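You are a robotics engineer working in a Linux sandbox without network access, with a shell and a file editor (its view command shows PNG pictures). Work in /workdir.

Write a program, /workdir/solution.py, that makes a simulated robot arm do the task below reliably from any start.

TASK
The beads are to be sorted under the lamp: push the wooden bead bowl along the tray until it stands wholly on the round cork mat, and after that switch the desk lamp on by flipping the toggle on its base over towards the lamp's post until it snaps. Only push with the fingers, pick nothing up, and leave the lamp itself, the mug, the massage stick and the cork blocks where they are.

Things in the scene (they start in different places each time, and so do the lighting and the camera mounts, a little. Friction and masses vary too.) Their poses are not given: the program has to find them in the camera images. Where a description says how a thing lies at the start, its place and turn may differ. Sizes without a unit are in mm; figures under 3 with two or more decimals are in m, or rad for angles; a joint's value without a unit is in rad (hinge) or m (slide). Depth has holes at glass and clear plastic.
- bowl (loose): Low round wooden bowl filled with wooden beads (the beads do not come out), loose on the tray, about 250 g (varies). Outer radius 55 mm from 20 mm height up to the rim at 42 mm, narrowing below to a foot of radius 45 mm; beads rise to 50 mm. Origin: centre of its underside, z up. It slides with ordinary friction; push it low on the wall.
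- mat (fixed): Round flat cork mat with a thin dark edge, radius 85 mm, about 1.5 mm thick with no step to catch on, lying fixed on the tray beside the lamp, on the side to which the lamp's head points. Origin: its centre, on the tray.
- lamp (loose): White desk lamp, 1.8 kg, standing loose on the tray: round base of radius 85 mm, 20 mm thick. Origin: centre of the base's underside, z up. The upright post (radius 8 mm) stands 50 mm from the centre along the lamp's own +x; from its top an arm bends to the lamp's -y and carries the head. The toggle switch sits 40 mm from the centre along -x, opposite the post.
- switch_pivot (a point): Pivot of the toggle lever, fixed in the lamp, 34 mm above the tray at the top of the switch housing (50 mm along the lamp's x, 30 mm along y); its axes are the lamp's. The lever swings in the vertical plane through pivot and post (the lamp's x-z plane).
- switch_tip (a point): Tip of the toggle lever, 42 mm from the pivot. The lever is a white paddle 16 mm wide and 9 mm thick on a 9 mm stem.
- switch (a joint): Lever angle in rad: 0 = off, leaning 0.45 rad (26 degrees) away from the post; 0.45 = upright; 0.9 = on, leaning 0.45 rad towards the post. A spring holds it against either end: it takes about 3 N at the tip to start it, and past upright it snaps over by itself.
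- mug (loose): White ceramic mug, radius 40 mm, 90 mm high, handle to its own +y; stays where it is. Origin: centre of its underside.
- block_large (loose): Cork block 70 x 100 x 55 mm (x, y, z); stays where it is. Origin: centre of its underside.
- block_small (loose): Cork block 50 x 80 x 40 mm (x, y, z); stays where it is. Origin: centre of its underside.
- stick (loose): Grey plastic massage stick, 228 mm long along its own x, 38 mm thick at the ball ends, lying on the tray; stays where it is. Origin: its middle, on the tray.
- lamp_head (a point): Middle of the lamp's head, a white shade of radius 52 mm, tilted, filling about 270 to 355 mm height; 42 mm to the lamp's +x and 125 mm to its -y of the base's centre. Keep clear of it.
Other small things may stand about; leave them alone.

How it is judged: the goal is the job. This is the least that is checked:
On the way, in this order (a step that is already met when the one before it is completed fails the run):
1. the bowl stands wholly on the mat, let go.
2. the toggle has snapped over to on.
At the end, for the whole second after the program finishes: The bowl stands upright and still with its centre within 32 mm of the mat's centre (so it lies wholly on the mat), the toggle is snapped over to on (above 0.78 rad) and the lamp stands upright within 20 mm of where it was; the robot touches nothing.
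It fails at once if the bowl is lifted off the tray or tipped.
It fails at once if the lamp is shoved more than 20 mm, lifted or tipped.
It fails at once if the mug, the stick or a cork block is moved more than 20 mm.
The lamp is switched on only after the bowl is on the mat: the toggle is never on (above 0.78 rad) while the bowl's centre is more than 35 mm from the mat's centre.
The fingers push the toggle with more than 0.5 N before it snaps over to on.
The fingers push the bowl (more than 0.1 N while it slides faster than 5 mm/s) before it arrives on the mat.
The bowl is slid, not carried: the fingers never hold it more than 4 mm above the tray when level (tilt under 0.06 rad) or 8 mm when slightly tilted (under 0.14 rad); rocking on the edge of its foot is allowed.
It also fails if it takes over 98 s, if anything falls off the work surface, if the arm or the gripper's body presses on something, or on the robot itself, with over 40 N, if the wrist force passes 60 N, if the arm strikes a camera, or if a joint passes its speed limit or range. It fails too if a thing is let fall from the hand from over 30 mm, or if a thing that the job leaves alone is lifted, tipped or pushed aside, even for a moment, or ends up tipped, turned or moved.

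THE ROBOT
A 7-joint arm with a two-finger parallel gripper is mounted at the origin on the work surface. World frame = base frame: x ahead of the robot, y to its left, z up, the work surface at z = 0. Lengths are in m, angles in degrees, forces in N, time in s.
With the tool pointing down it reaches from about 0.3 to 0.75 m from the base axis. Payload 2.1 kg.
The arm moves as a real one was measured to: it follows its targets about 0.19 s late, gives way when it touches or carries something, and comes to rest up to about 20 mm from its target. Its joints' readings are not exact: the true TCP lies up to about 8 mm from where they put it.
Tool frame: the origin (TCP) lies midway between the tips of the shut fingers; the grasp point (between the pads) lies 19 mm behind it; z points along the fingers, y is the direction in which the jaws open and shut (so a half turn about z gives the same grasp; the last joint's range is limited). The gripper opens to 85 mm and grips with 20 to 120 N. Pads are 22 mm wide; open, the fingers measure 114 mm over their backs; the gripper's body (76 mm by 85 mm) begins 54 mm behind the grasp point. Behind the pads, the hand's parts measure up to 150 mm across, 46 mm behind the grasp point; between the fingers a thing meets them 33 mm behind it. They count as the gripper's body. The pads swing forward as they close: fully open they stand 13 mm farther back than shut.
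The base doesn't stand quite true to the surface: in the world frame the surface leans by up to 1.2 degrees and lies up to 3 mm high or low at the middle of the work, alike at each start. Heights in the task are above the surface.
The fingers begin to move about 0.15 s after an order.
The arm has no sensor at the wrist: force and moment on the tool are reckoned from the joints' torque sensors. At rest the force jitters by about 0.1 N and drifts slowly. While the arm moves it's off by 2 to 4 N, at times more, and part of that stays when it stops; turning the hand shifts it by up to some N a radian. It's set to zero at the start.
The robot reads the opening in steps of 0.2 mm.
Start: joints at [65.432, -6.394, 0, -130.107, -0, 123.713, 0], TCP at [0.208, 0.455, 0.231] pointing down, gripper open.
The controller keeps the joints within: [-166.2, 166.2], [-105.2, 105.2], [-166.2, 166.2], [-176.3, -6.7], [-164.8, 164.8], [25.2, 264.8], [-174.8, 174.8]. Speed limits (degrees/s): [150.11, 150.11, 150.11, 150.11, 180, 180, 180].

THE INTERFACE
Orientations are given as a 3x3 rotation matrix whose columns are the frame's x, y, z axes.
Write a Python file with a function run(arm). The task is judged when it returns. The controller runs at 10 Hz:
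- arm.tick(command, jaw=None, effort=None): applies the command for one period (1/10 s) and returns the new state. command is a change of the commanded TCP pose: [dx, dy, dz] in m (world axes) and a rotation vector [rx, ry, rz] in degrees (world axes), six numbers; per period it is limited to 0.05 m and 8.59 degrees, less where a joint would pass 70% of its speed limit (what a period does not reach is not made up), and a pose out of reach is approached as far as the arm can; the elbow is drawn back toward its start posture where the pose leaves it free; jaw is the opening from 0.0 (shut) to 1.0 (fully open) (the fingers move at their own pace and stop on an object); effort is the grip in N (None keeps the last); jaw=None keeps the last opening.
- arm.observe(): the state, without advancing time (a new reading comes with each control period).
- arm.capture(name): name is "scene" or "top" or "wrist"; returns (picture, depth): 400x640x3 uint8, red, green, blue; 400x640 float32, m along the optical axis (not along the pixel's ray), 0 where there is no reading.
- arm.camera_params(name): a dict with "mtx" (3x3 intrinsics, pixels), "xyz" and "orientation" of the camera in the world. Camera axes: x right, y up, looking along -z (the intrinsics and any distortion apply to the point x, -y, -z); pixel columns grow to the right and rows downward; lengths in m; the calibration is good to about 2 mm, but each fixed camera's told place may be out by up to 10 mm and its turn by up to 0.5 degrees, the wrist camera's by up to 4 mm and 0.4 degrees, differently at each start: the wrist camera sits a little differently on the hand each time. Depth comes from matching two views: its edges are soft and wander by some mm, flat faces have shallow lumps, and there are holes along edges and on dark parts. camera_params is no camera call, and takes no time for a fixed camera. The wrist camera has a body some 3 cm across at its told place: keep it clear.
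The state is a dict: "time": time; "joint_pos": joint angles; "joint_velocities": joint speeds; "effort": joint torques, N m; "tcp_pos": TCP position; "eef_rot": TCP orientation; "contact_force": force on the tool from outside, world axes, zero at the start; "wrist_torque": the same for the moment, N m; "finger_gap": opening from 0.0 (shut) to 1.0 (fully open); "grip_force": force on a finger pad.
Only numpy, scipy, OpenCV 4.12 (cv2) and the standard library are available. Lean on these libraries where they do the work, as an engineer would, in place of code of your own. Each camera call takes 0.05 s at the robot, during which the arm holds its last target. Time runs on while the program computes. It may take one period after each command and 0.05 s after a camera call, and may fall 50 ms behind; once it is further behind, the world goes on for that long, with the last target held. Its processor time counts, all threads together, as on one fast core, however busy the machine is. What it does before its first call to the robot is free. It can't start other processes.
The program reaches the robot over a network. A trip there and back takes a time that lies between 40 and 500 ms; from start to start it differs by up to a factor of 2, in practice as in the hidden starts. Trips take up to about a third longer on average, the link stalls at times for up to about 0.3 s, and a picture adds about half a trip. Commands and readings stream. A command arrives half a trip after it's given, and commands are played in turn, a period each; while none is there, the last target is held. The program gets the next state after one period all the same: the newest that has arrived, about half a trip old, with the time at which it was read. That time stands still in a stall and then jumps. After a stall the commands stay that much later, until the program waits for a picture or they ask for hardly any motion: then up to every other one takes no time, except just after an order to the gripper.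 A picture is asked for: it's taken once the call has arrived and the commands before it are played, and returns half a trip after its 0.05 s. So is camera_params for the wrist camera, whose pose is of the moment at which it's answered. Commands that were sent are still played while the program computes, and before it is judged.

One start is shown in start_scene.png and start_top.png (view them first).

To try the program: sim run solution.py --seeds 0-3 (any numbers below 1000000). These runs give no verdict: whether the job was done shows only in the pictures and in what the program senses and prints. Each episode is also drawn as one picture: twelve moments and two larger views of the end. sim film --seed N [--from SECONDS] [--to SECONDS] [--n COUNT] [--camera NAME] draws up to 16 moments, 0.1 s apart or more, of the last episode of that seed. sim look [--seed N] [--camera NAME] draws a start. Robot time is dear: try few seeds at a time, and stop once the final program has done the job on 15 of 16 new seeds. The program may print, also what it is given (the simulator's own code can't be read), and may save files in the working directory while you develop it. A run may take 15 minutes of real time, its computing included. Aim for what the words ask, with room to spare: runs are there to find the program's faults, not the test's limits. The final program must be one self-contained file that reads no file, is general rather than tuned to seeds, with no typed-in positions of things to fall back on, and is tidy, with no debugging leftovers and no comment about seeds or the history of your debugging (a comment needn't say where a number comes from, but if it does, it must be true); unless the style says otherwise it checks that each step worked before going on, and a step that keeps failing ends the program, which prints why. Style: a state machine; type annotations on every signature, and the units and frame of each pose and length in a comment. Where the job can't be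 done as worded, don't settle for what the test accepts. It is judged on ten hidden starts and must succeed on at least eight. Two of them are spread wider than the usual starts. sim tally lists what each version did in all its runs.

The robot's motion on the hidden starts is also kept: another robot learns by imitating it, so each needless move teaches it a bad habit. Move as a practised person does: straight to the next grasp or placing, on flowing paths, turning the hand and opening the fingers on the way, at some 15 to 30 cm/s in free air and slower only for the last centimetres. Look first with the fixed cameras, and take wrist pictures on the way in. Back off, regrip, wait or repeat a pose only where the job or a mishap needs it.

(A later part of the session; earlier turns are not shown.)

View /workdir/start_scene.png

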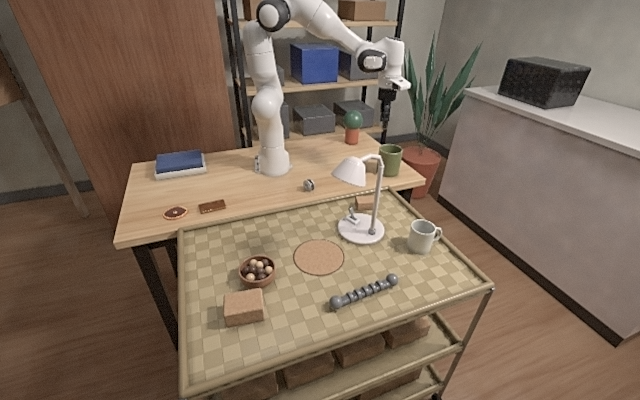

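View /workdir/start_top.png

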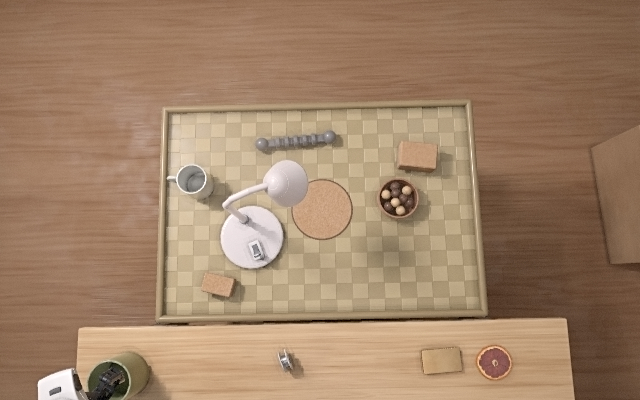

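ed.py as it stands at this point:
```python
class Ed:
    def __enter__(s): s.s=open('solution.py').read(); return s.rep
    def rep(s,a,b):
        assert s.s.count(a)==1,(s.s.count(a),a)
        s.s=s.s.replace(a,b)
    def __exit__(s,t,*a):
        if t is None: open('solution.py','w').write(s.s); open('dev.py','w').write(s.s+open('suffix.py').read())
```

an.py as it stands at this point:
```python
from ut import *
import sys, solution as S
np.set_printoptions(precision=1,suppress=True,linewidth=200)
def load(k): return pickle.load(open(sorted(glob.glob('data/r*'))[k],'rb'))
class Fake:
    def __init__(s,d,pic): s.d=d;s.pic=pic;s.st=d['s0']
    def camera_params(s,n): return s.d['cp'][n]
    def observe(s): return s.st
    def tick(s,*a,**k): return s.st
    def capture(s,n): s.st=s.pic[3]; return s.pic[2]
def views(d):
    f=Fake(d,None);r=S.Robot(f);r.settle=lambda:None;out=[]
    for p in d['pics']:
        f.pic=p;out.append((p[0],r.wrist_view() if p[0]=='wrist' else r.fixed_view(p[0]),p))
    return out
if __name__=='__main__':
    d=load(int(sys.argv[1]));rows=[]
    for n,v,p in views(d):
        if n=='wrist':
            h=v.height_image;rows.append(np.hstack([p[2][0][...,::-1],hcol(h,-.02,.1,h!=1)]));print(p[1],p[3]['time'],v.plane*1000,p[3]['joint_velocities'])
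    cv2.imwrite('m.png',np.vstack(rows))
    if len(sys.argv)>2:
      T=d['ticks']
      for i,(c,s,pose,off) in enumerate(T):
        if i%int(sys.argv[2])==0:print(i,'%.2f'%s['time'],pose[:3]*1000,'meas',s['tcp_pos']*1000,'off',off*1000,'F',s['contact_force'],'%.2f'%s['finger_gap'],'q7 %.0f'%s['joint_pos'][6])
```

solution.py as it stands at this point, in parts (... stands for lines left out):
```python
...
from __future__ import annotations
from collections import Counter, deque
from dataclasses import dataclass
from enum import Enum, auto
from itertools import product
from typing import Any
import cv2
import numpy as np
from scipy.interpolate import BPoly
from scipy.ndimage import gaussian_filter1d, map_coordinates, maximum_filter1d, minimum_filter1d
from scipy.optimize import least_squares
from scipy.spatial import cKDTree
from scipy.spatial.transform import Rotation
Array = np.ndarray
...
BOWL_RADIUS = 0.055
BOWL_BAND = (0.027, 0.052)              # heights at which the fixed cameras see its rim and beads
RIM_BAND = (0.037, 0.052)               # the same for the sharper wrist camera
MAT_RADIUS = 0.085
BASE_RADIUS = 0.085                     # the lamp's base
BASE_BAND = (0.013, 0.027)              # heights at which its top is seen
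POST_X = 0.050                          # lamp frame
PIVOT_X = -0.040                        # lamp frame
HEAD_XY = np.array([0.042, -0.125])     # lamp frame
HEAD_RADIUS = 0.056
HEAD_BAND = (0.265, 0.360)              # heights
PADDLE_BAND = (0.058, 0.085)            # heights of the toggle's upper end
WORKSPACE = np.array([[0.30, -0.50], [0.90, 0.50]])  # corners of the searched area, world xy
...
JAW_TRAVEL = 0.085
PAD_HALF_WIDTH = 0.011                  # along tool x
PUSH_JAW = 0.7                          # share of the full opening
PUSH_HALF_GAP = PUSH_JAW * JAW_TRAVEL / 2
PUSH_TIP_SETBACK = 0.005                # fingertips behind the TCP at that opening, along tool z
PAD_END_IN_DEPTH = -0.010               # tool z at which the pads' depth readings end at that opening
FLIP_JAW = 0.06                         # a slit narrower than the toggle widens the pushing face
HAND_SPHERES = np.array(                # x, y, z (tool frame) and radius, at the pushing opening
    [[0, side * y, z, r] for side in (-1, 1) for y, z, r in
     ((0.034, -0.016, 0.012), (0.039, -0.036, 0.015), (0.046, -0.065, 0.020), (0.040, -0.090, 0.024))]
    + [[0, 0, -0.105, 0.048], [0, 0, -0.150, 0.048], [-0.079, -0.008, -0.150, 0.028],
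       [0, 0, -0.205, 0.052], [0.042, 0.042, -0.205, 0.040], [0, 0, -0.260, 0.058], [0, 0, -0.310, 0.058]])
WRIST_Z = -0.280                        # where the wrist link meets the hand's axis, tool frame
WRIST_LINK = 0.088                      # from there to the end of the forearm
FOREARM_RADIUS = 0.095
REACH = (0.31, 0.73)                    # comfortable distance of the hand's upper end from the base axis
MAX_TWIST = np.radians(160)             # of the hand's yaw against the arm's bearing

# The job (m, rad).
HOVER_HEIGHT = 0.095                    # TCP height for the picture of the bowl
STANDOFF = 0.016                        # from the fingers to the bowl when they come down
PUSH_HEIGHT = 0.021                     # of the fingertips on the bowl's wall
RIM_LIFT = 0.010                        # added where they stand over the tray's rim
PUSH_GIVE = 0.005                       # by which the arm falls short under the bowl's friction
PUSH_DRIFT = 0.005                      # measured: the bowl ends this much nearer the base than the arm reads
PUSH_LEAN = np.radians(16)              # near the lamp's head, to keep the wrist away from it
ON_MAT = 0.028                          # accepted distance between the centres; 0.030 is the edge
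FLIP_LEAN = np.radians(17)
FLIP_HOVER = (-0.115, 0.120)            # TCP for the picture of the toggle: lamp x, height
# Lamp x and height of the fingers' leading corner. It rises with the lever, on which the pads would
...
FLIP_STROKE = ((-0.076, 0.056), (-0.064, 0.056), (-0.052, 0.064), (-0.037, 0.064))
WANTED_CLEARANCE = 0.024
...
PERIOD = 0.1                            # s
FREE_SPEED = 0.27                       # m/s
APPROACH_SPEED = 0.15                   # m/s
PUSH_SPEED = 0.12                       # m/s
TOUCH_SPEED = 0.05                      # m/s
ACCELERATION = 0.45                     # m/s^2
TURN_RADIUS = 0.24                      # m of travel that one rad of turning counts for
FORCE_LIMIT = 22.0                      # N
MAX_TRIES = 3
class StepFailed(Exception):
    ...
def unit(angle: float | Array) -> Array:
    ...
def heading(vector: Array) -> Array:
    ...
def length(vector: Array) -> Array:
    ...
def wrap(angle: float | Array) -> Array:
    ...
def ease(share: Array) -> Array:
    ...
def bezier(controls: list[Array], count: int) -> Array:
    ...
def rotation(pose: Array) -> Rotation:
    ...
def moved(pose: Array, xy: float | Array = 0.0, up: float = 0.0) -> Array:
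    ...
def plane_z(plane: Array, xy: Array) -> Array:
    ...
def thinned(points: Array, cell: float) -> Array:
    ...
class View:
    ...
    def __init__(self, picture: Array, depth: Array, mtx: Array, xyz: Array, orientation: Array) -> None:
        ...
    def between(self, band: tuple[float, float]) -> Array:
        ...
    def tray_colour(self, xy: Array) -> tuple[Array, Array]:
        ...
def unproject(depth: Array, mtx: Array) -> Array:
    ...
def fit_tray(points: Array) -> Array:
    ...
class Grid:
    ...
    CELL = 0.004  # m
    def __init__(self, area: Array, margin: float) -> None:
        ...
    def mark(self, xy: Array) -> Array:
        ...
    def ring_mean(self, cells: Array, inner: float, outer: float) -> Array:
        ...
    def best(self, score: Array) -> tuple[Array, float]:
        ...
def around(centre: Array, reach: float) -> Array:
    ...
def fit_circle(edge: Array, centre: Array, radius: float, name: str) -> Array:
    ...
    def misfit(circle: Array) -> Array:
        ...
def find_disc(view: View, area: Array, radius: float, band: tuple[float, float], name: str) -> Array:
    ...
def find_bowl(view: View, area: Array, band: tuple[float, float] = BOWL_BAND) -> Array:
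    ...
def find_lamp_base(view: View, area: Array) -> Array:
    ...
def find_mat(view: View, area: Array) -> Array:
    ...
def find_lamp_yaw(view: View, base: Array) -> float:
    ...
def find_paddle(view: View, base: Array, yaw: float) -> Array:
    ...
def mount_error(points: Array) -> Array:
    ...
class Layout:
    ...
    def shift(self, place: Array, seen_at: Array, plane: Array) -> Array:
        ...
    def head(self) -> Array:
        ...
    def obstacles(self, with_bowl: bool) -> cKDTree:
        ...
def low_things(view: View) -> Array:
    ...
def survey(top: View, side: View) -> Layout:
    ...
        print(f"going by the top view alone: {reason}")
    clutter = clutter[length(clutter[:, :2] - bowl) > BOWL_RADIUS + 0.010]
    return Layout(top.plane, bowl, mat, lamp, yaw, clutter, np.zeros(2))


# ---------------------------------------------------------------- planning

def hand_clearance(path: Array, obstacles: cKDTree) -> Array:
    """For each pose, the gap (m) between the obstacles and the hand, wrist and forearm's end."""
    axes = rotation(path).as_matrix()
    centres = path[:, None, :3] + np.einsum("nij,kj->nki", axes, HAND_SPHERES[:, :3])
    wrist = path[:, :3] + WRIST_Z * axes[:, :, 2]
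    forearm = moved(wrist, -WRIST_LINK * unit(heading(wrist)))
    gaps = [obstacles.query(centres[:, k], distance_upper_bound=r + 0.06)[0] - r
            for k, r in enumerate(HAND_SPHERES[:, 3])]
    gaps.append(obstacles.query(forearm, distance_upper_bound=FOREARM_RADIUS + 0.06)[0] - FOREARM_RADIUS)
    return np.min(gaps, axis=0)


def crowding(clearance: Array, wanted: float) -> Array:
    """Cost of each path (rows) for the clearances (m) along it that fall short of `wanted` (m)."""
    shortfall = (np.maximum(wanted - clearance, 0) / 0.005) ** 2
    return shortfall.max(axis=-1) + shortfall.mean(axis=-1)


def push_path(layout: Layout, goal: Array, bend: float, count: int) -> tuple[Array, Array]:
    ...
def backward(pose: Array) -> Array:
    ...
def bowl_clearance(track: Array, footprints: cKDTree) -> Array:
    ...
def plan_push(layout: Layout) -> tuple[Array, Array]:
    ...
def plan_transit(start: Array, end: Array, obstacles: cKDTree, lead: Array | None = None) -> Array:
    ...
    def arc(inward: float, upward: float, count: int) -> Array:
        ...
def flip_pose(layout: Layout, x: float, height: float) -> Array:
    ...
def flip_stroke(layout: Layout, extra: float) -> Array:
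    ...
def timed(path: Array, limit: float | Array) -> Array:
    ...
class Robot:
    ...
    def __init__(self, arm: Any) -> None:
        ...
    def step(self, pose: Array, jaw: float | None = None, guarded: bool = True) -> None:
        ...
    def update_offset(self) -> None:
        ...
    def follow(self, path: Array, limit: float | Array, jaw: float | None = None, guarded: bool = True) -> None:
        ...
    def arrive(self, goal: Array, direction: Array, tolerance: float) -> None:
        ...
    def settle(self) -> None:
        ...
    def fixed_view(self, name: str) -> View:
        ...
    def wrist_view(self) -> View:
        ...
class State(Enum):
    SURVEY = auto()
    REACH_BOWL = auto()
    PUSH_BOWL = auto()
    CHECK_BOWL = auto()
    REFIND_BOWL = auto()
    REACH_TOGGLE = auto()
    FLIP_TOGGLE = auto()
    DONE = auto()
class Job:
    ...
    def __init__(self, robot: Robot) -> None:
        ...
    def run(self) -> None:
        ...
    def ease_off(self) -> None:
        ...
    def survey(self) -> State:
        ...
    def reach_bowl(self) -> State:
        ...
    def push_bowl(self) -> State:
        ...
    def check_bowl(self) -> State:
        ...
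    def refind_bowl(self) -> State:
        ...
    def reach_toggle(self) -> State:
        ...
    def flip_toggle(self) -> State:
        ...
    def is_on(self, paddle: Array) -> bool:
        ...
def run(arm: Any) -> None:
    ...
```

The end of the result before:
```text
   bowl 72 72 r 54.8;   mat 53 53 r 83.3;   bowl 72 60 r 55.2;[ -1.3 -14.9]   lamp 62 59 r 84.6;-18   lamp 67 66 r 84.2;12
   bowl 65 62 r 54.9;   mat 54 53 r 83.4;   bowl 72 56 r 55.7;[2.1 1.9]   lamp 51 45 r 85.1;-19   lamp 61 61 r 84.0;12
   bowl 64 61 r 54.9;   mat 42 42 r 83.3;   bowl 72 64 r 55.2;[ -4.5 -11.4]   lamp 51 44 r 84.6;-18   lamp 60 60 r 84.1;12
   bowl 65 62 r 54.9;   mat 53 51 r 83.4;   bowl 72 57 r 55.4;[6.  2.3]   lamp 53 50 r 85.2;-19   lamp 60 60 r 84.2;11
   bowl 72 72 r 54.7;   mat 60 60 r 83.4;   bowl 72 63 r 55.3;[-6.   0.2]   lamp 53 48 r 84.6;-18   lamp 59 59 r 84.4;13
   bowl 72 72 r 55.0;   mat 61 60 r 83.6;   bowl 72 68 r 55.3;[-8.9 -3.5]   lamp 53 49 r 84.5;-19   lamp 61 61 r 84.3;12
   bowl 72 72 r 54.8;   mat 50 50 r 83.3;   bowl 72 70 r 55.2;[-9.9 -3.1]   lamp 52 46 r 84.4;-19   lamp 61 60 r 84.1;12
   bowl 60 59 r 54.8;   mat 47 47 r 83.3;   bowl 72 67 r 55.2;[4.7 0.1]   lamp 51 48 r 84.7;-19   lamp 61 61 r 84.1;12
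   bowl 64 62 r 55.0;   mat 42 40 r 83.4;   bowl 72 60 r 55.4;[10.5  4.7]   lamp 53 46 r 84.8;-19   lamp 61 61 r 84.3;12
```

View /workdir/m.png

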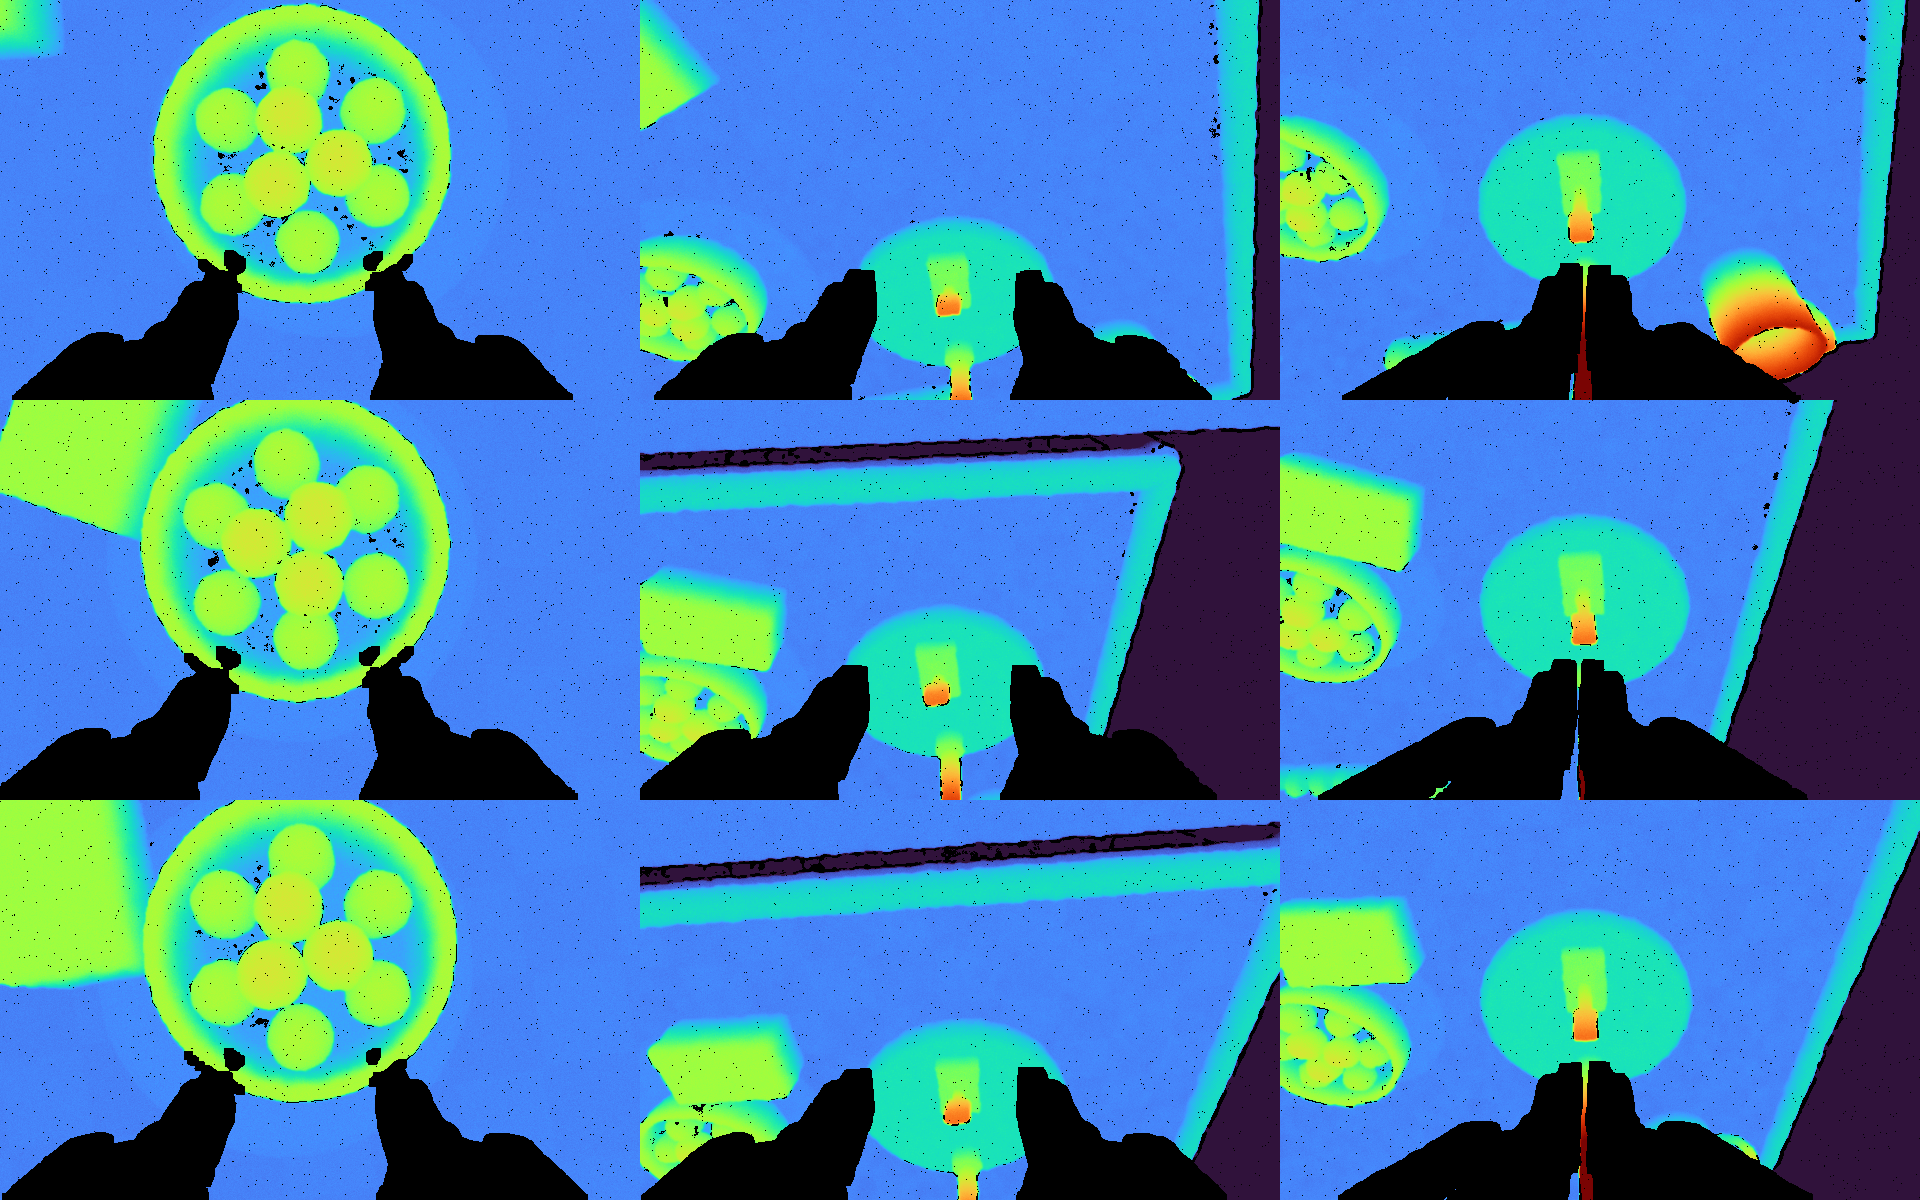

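```bash
cd /workdir; python3 - <<'E'
from ed import Ed
s=open('solution.py').read()
def between(a,b): i=s.index(a); return s[i:s.index(b,i)]
with Ed() as rep:
    rep(between("def hand_clearance","def crowding"),'''def forearm_end(path: Array) -> tuple[Array, Array, Array]:
    """For each pose, where the forearm ends (m, world), and the unit vectors up the forearm and to its left."""
    fingers = rotation(path).as_matrix()[:, :, 2]
    wrist = path[:, :3] + WRIST_Z * fingers
    up_arm = np.c_[-np.sin(FOREARM_SLANT) * unit(heading(wrist)), np.full(len(path), np.cos(FOREARM_SLANT))]
    left = np.cross(up_arm, fingers)
    left /= -length(left)[:, None]
    return wrist + WRIST_LINK * np.cross(left, fingers), up_arm, left


def hand_clearance(path: Array, obstacles: cKDTree) -> Array:
    """For each pose, the gap (m) between the obstacles and the hand, wrist and lower forearm."""
    axes = rotation(path).as_matrix()
    end, up_arm, left = forearm_end(path)
    spheres = [(path[:, :3] + axes @ sphere[:3], sphere[3]) for sphere in HAND_SPHERES]
    spheres += [(end + along * up_arm + aside * left, radius) for along, aside, radius in FOREARM_SPHERES]
    return np.min([obstacles.query(centres, distance_upper_bound=radius + 0.06)[0] - radius
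                   for centres, radius in spheres], axis=0)


''')
    rep("FOREARM_RADIUS = 0.095\n","""FOREARM_SLANT = np.radians(45)          # from the vertical, roughly, all over the tray
FOREARM_SPHERES = (                     # up the forearm from its end, to its left, radius
    (0.0, 0.0, 0.065), (0.0, 0.075, 0.057), (0.09, 0.065, 0.050), (0.18, 0.020, 0.065))
""")
    rep("PUSH_GIVE = 0.005","PUSH_GIVE = 0.003")
E
cat > stress.py <<'E'
from an import *
from scipy.spatial.transform import Rotation as Ro
E=[]
for k in range(-8,0):
    d=load(k)
    for c,s,pose,off in d['ticks'][30::5]:
        R=s['eef_rot'];p=np.r_[s['tcp_pos'],S.heading(R[:,0]),R[:2,2]];T=fk(s['joint_pos']);e,u,l=S.forearm_end(p[None])
        E.append(np.r_[1000*S.length(e[0]-T[5][:3,3]),np.degrees(np.arccos(l[0]@T[4][:3,1])),np.degrees(np.arccos(-u[0]@T[4][:3,2]))])
print('model error',np.percentile(E,[50,95,100],axis=0))
def jac(T):
    p=T[-1][:3,3]+.2804*T[-1][:3,2];return p,np.array([np.r_[np.cross(t[:3,2],p-t[:3,3]),t[:3,2]] for t in T]).T
q0=np.array([65.432,-6.394,0,-130.107,0,123.713,0])
def ik(q,pose):
    R=S.rotation(pose)
    for it in range(3):
        T=fk(q);p,J=jac(T);e=np.r_[pose[:3]-p,(R*Ro.from_matrix(T[-1][:3,:3]).inv()).as_rotvec()]
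        Ji=J.T@np.linalg.inv(J@J.T+1e-4*np.eye(6));n=np.zeros(7);n[2]=-np.radians(q[2])*(.15 if it==0 else 0)
        q=q+np.degrees(Ji@e+(np.eye(7)-Ji@J)@n)
    return q,S.length(e[:3])
rng=np.random.default_rng(int(sys.argv[1]))
def box(c,a,sx,sy,h):
    g=np.mgrid[-sx/2:sx/2+.001:.005,-sy/2:sy/2+.001:.005].reshape(2,-1).T;return np.c_[c+g[:,:1]*S.unit(a)+g[:,1:]*S.unit(a+np.pi/2),np.full(len(g),h)]
def disc(c,r,h):
    b=box(c,0,2*r,2*r,h);return b[S.length(b[:,:2]-c)<=r]
rim=np.vstack([box(np.array([.635,y]),0,.6,.02,.018) for y in(-.428,.428)]+[box(np.array([x,0]),0,.02,.87,.018) for x in(.345,.93)])
n=0;bad=0
while n<150:
    lamp=rng.uniform([.47,.04],[.73,.33]);yaw=rng.uniform(-.6,.6);mat=lamp+rng.uniform(.195,.225)*S.unit(yaw-np.pi/2);bowl=rng.uniform([.43,-.355],[.67,-.17])
    if S.length(bowl-mat)<.12 or mat[0]<.445 or bowl[1]>mat[1]-.05:continue
    small=box(rng.uniform([.4,.0],[.52,.35]),rng.uniform(-.6,.6),.05,.08,.04);big=box(rng.uniform([.68,-.3],[.8,-.15]),rng.uniform(-.5,.5),.07,.1,.055);mug=disc(rng.uniform([.68,-.3],[.8,.38]),.04,.09)
    o=S.cKDTree(np.vstack([small,big,mug])[:,:2])
    if o.query(lamp)[0]<.095 or o.query(mat)[0]<.05 or o.query(bowl)[0]<.08:continue
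    n+=1;L=S.Layout(np.zeros(3),bowl,mat,lamp,yaw,np.vstack([small,big,mug,rim,disc(lamp,.085,.02)]),np.zeros(2));tag='lamp %s yaw %.0f mat %s bowl %s'%(lamp*1000,np.degrees(yaw),mat*1000,bowl*1000)
    try:
        st='push';push,sp=S.plan_push(L);hv=push[0].copy();hv[2]=.095
        st='t1';a=S.plan_transit(np.array([.208,.455,.23,1.142,0,0]),hv,L.obstacles(True));L.bowl=push[-1,:2]-.0555*S.backward(push[-1]);h2=S.flip_pose(L,*S.FLIP_HOVER)
        st='t2';b=S.plan_transit(push[-1],h2,L.obstacles(True),np.r_[.06*S.backward(push[-1]),.08])
    except S.StepFailed as e: print('FAIL',st,e,tag);bad+=1;continue
    f=S.flip_stroke(L,0);f=np.vstack([np.linspace(h2,f[0],10)[:-1],f,np.linspace(f[-1],S.moved(f[-1],-.03*S.unit(yaw),.095),10)[1:]])
    segs=[S.timed(a,.27),S.timed(np.linspace(hv,push[0],9),.15),S.timed(push,sp),S.timed(b,.27),S.timed(f,.1)];q=q0.copy();Q=[];er=0
    for p in np.vstack(segs):q,e=ik(q,p);Q.append(q);er=max(er,e)
    Q=np.array(Q);ob=L.obstacles(False);hi=S.cKDTree(ob.data[ob.data[:,2]>.1]);cl=[]
    for q in Q[::2]:
        T=fk(q);c=[(T[4]@[0,b_,-a_,1])[:3] for a_,b_,r in S.FOREARM_SPHERES];cl.append((hi.query(c)[0]-[x[2] for x in S.FOREARM_SPHERES]).min())
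    hc=[S.hand_clearance(x,hi).min() for x in segs];v=(abs(np.diff(Q,axis=0))*10/[150,150,150,150,180,180,180]).max()
    if Q[:,3].min()<-171 or Q[:,3].max()>-35 or abs(Q[:,6]).max()>160 or v>.65 or min(cl)<.02 or min(hc)<.02 or er>.003:
        bad+=1;print('q4 %.0f %.0f q7 %.0f q6 %.0f v %.2f arm %.0f'%(Q[:,3].min(),Q[:,3].max(),abs(Q[:,6]).max(),Q[:,5].max(),v,1000*min(cl)),1000*np.array(hc),tag)
print(bad,'of',n)
E
OMP_NUM_THREADS=1 python3 stress.py 0
```

```text
model error [[ 5.4  3.5 11.5]
 [26.4 17.9 18.8]
 [35.7 24.  27.8]]
q4 -161 -59 q7 81 q6 157 v 0.50 arm -1 [ 9.3  9.4  9.6 12.5 42.1] lamp [635.6 118.2] yaw -32 mat [533.3 -48.3] bowl [ 625.2 -186.1]
q4 -158 -94 q7 76 q6 162 v 0.43 arm 13 [42.9  inf 16.2 17.1 42.2] lamp [587.5 154.5] yaw -18 mat [518.9 -51.9] bowl [ 584.5 -220.7]
q4 -162 -114 q7 86 q6 175 v 0.33 arm 19 [ inf  inf 18.4 19.8 42. ] lamp [517.2 176.2] yaw 34 mat [626.   13.8] bowl [ 519.  -293.2]
q4 -158 -87 q7 88 q6 156 v 0.44 arm 10 [49.3  inf 20.2 20.7 42.2] lamp [595.5 216.3] yaw -28 mat [500.6  37.7] bowl [ 623.  -199.5]
q4 -171 -95 q7 44 q6 182 v 0.59 arm 18 [45.9  inf 16.2 17.5 41.9] lamp [512.2 125.2] yaw 12 mat [558.7 -85.9] bowl [ 593.4 -213. ]
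q4 -171 -82 q7 65 q6 181 v 1.21 arm 13 [26.9 49.2 25.3 26.4 42. ] lamp [493.  128.5] yaw 10 mat [527.6 -71.6] bowl [ 599.4 -226.4]
q4 -156 -85 q7 69 q6 162 v 0.40 arm 12 [ inf  inf  9.6 10.5 41.9] lamp [611.6 230.7] yaw -9 mat [578.8  32.6] bowl [ 597.3 -354.5]
q4 -160 -86 q7 70 q6 171 v 0.37 arm 24 [49.5  inf 19.5 20.9 42.2] lamp [538.4  80.7] yaw 32 mat [ 656.4 -106.4] bowl [ 639.8 -266.7]
FAIL push there is no clear way to push the bowl onto the mat lamp [549.  305.2] yaw -21 mat [468.   98.7] bowl [ 466.8 -300.3]
q4 -158 -95 q7 55 q6 173 v 0.32 arm 19 [ inf  inf 17.9 19.  42.2] lamp [585.3  81. ] yaw -6 mat [ 561.4 -129.7] bowl [ 557.3 -336.1]
q4 -165 -110 q7 69 q6 170 v 0.38 arm 16 [53.4  inf 18.9 20.  42.1] lamp [561.7  71.8] yaw -15 mat [ 504. -140.] bowl [ 506.1 -291.1]
q4 -161 -83 q7 73 q6 179 v 0.35 arm 19 [ inf  inf 16.8 17.8 42.4] lamp [501.7 257.3] yaw 31 mat [603.4  89. ] bowl [ 617.8 -313.6]
q4 -164 -118 q7 83 q6 162 v 0.40 arm 8 [ inf  inf 13.6 14.4 42.4] lamp [572.3  74.4] yaw -29 mat [ 471.5 -108.9] bowl [ 462.6 -305.6]
q4 -161 -115 q7 94 q6 171 v 0.35 arm 16 [ inf  inf 19.2 20.6 42.4] lamp [529.9  63.6] yaw 31 mat [ 640.7 -119.6] bowl [ 518.9 -262. ]
q4 -163 -116 q7 64 q6 172 v 0.26 arm 13 [ inf  inf 16.5 17.5 42.1] lamp [551.9 114.8] yaw -7 mat [526.8 -85.8] bowl [ 511.1 -252.1]
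q4 -157 -89 q7 67 q6 168 v 0.36 arm 15 [48.9  inf 18.1 19.1 41.9] lamp [572.8 153.4] yaw -9 mat [538.5 -53.9] bowl [ 599.1 -273.7]
FAIL push there is no clear way to push the bowl onto the mat lamp [725.7 291.8] yaw 33 mat [846.8 102.6] bowl [ 445.5 -244.5]
q4 -163 -80 q7 58 q6 180 v 0.37 arm 18 [59.7  inf 16.7 18.  41.9] lamp [546.8 122.3] yaw 12 mat [589.9 -81. ] bowl [ 631.8 -314.3]
FAIL push there is no clear way to push the bowl onto the mat lamp [699.5 143.4] yaw 22 mat [777.9 -53.3] bowl [ 467.6 -317.8]
FAIL push there is no clear way to push the bowl onto the mat lamp [725.2  41.1] yaw 18 mat [ 790.  -156.5] bowl [ 594.1 -315. ]
q4 -162 -65 q7 66 q6 164 v 0.42 arm 10 [17.5 39.8 23.9 24.7 41.9] lamp [628.4  81. ] yaw -21 mat [ 549.5 -121.2] bowl [ 669.7 -306.2]
q4 -150 -101 q7 72 q6 160 v 0.40 arm 18 [ inf  inf 14.5 15.2 42.4] lamp [596.7 311.4] yaw -5 mat [579.8 108.4] bowl [ 620.2 -177.5]
q4 -160 -97 q7 87 q6 157 v 0.41 arm 10 [41.7  inf 14.6 15.4 42.3] lamp [583.5 147.1] yaw -29 mat [478.8 -45.3] bowl [ 569.2 -254.1]
q4 -171 -130 q7 78 q6 183 v 0.74 arm 23 [ inf  inf 29.2 30.5 42. ] lamp [494.9 103.3] yaw 11 mat [ 533.8 -103.1] bowl [ 434.6 -297.8]
q4 -164 -125 q7 86 q6 158 v 0.41 arm 12 [ inf  inf 22.2 22.8 42. ] lamp [577.7 266.1] yaw -21 mat [507.4  80. ] bowl [ 460.5 -233.3]
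q4 -170 -72 q7 70 q6 171 v 0.43 arm 6 [22.8 48.9  8.8 10.  42.2] lamp [521.  161.8] yaw -3 mat [508.6 -52.1] bowl [ 641.9 -192.2]
q4 -162 -114 q7 92 q6 158 v 0.43 arm 2 [48.3  inf 15.2 15.7 42. ] lamp [566.1 132.6] yaw -33 mat [457.8 -37. ] bowl [ 495.4 -261.4]
q4 -167 -112 q7 76 q6 178 v 0.34 arm 14 [ inf  inf 15.7 17.  42. ] lamp [483.8 197.7] yaw 34 mat [594.2  32.2] bowl [ 552.3 -238. ]
q4 -157 -94 q7 73 q6 165 v 0.36 arm 6 [49.5  inf 12.5 13.3 42.1] lamp [587.1 105. ] yaw -19 mat [523.2 -79.9] bowl [ 551.6 -331.1]
q4 -167 -120 q7 69 q6 174 v 0.42 arm 15 [ inf  inf 22.4 23.4 42. ] lamp [511.9 177.7] yaw 3 mat [523.2 -18.2] bowl [ 479.7 -284.8]
q4 -161 -79 q7 95 q6 155 v 0.45 arm -0 [47.9  inf 11.1 11.5 41.9] lamp [573.5 183.2] yaw -34 mat [461.2  16.2] bowl [ 656.2 -312.3]
31 of 150
```

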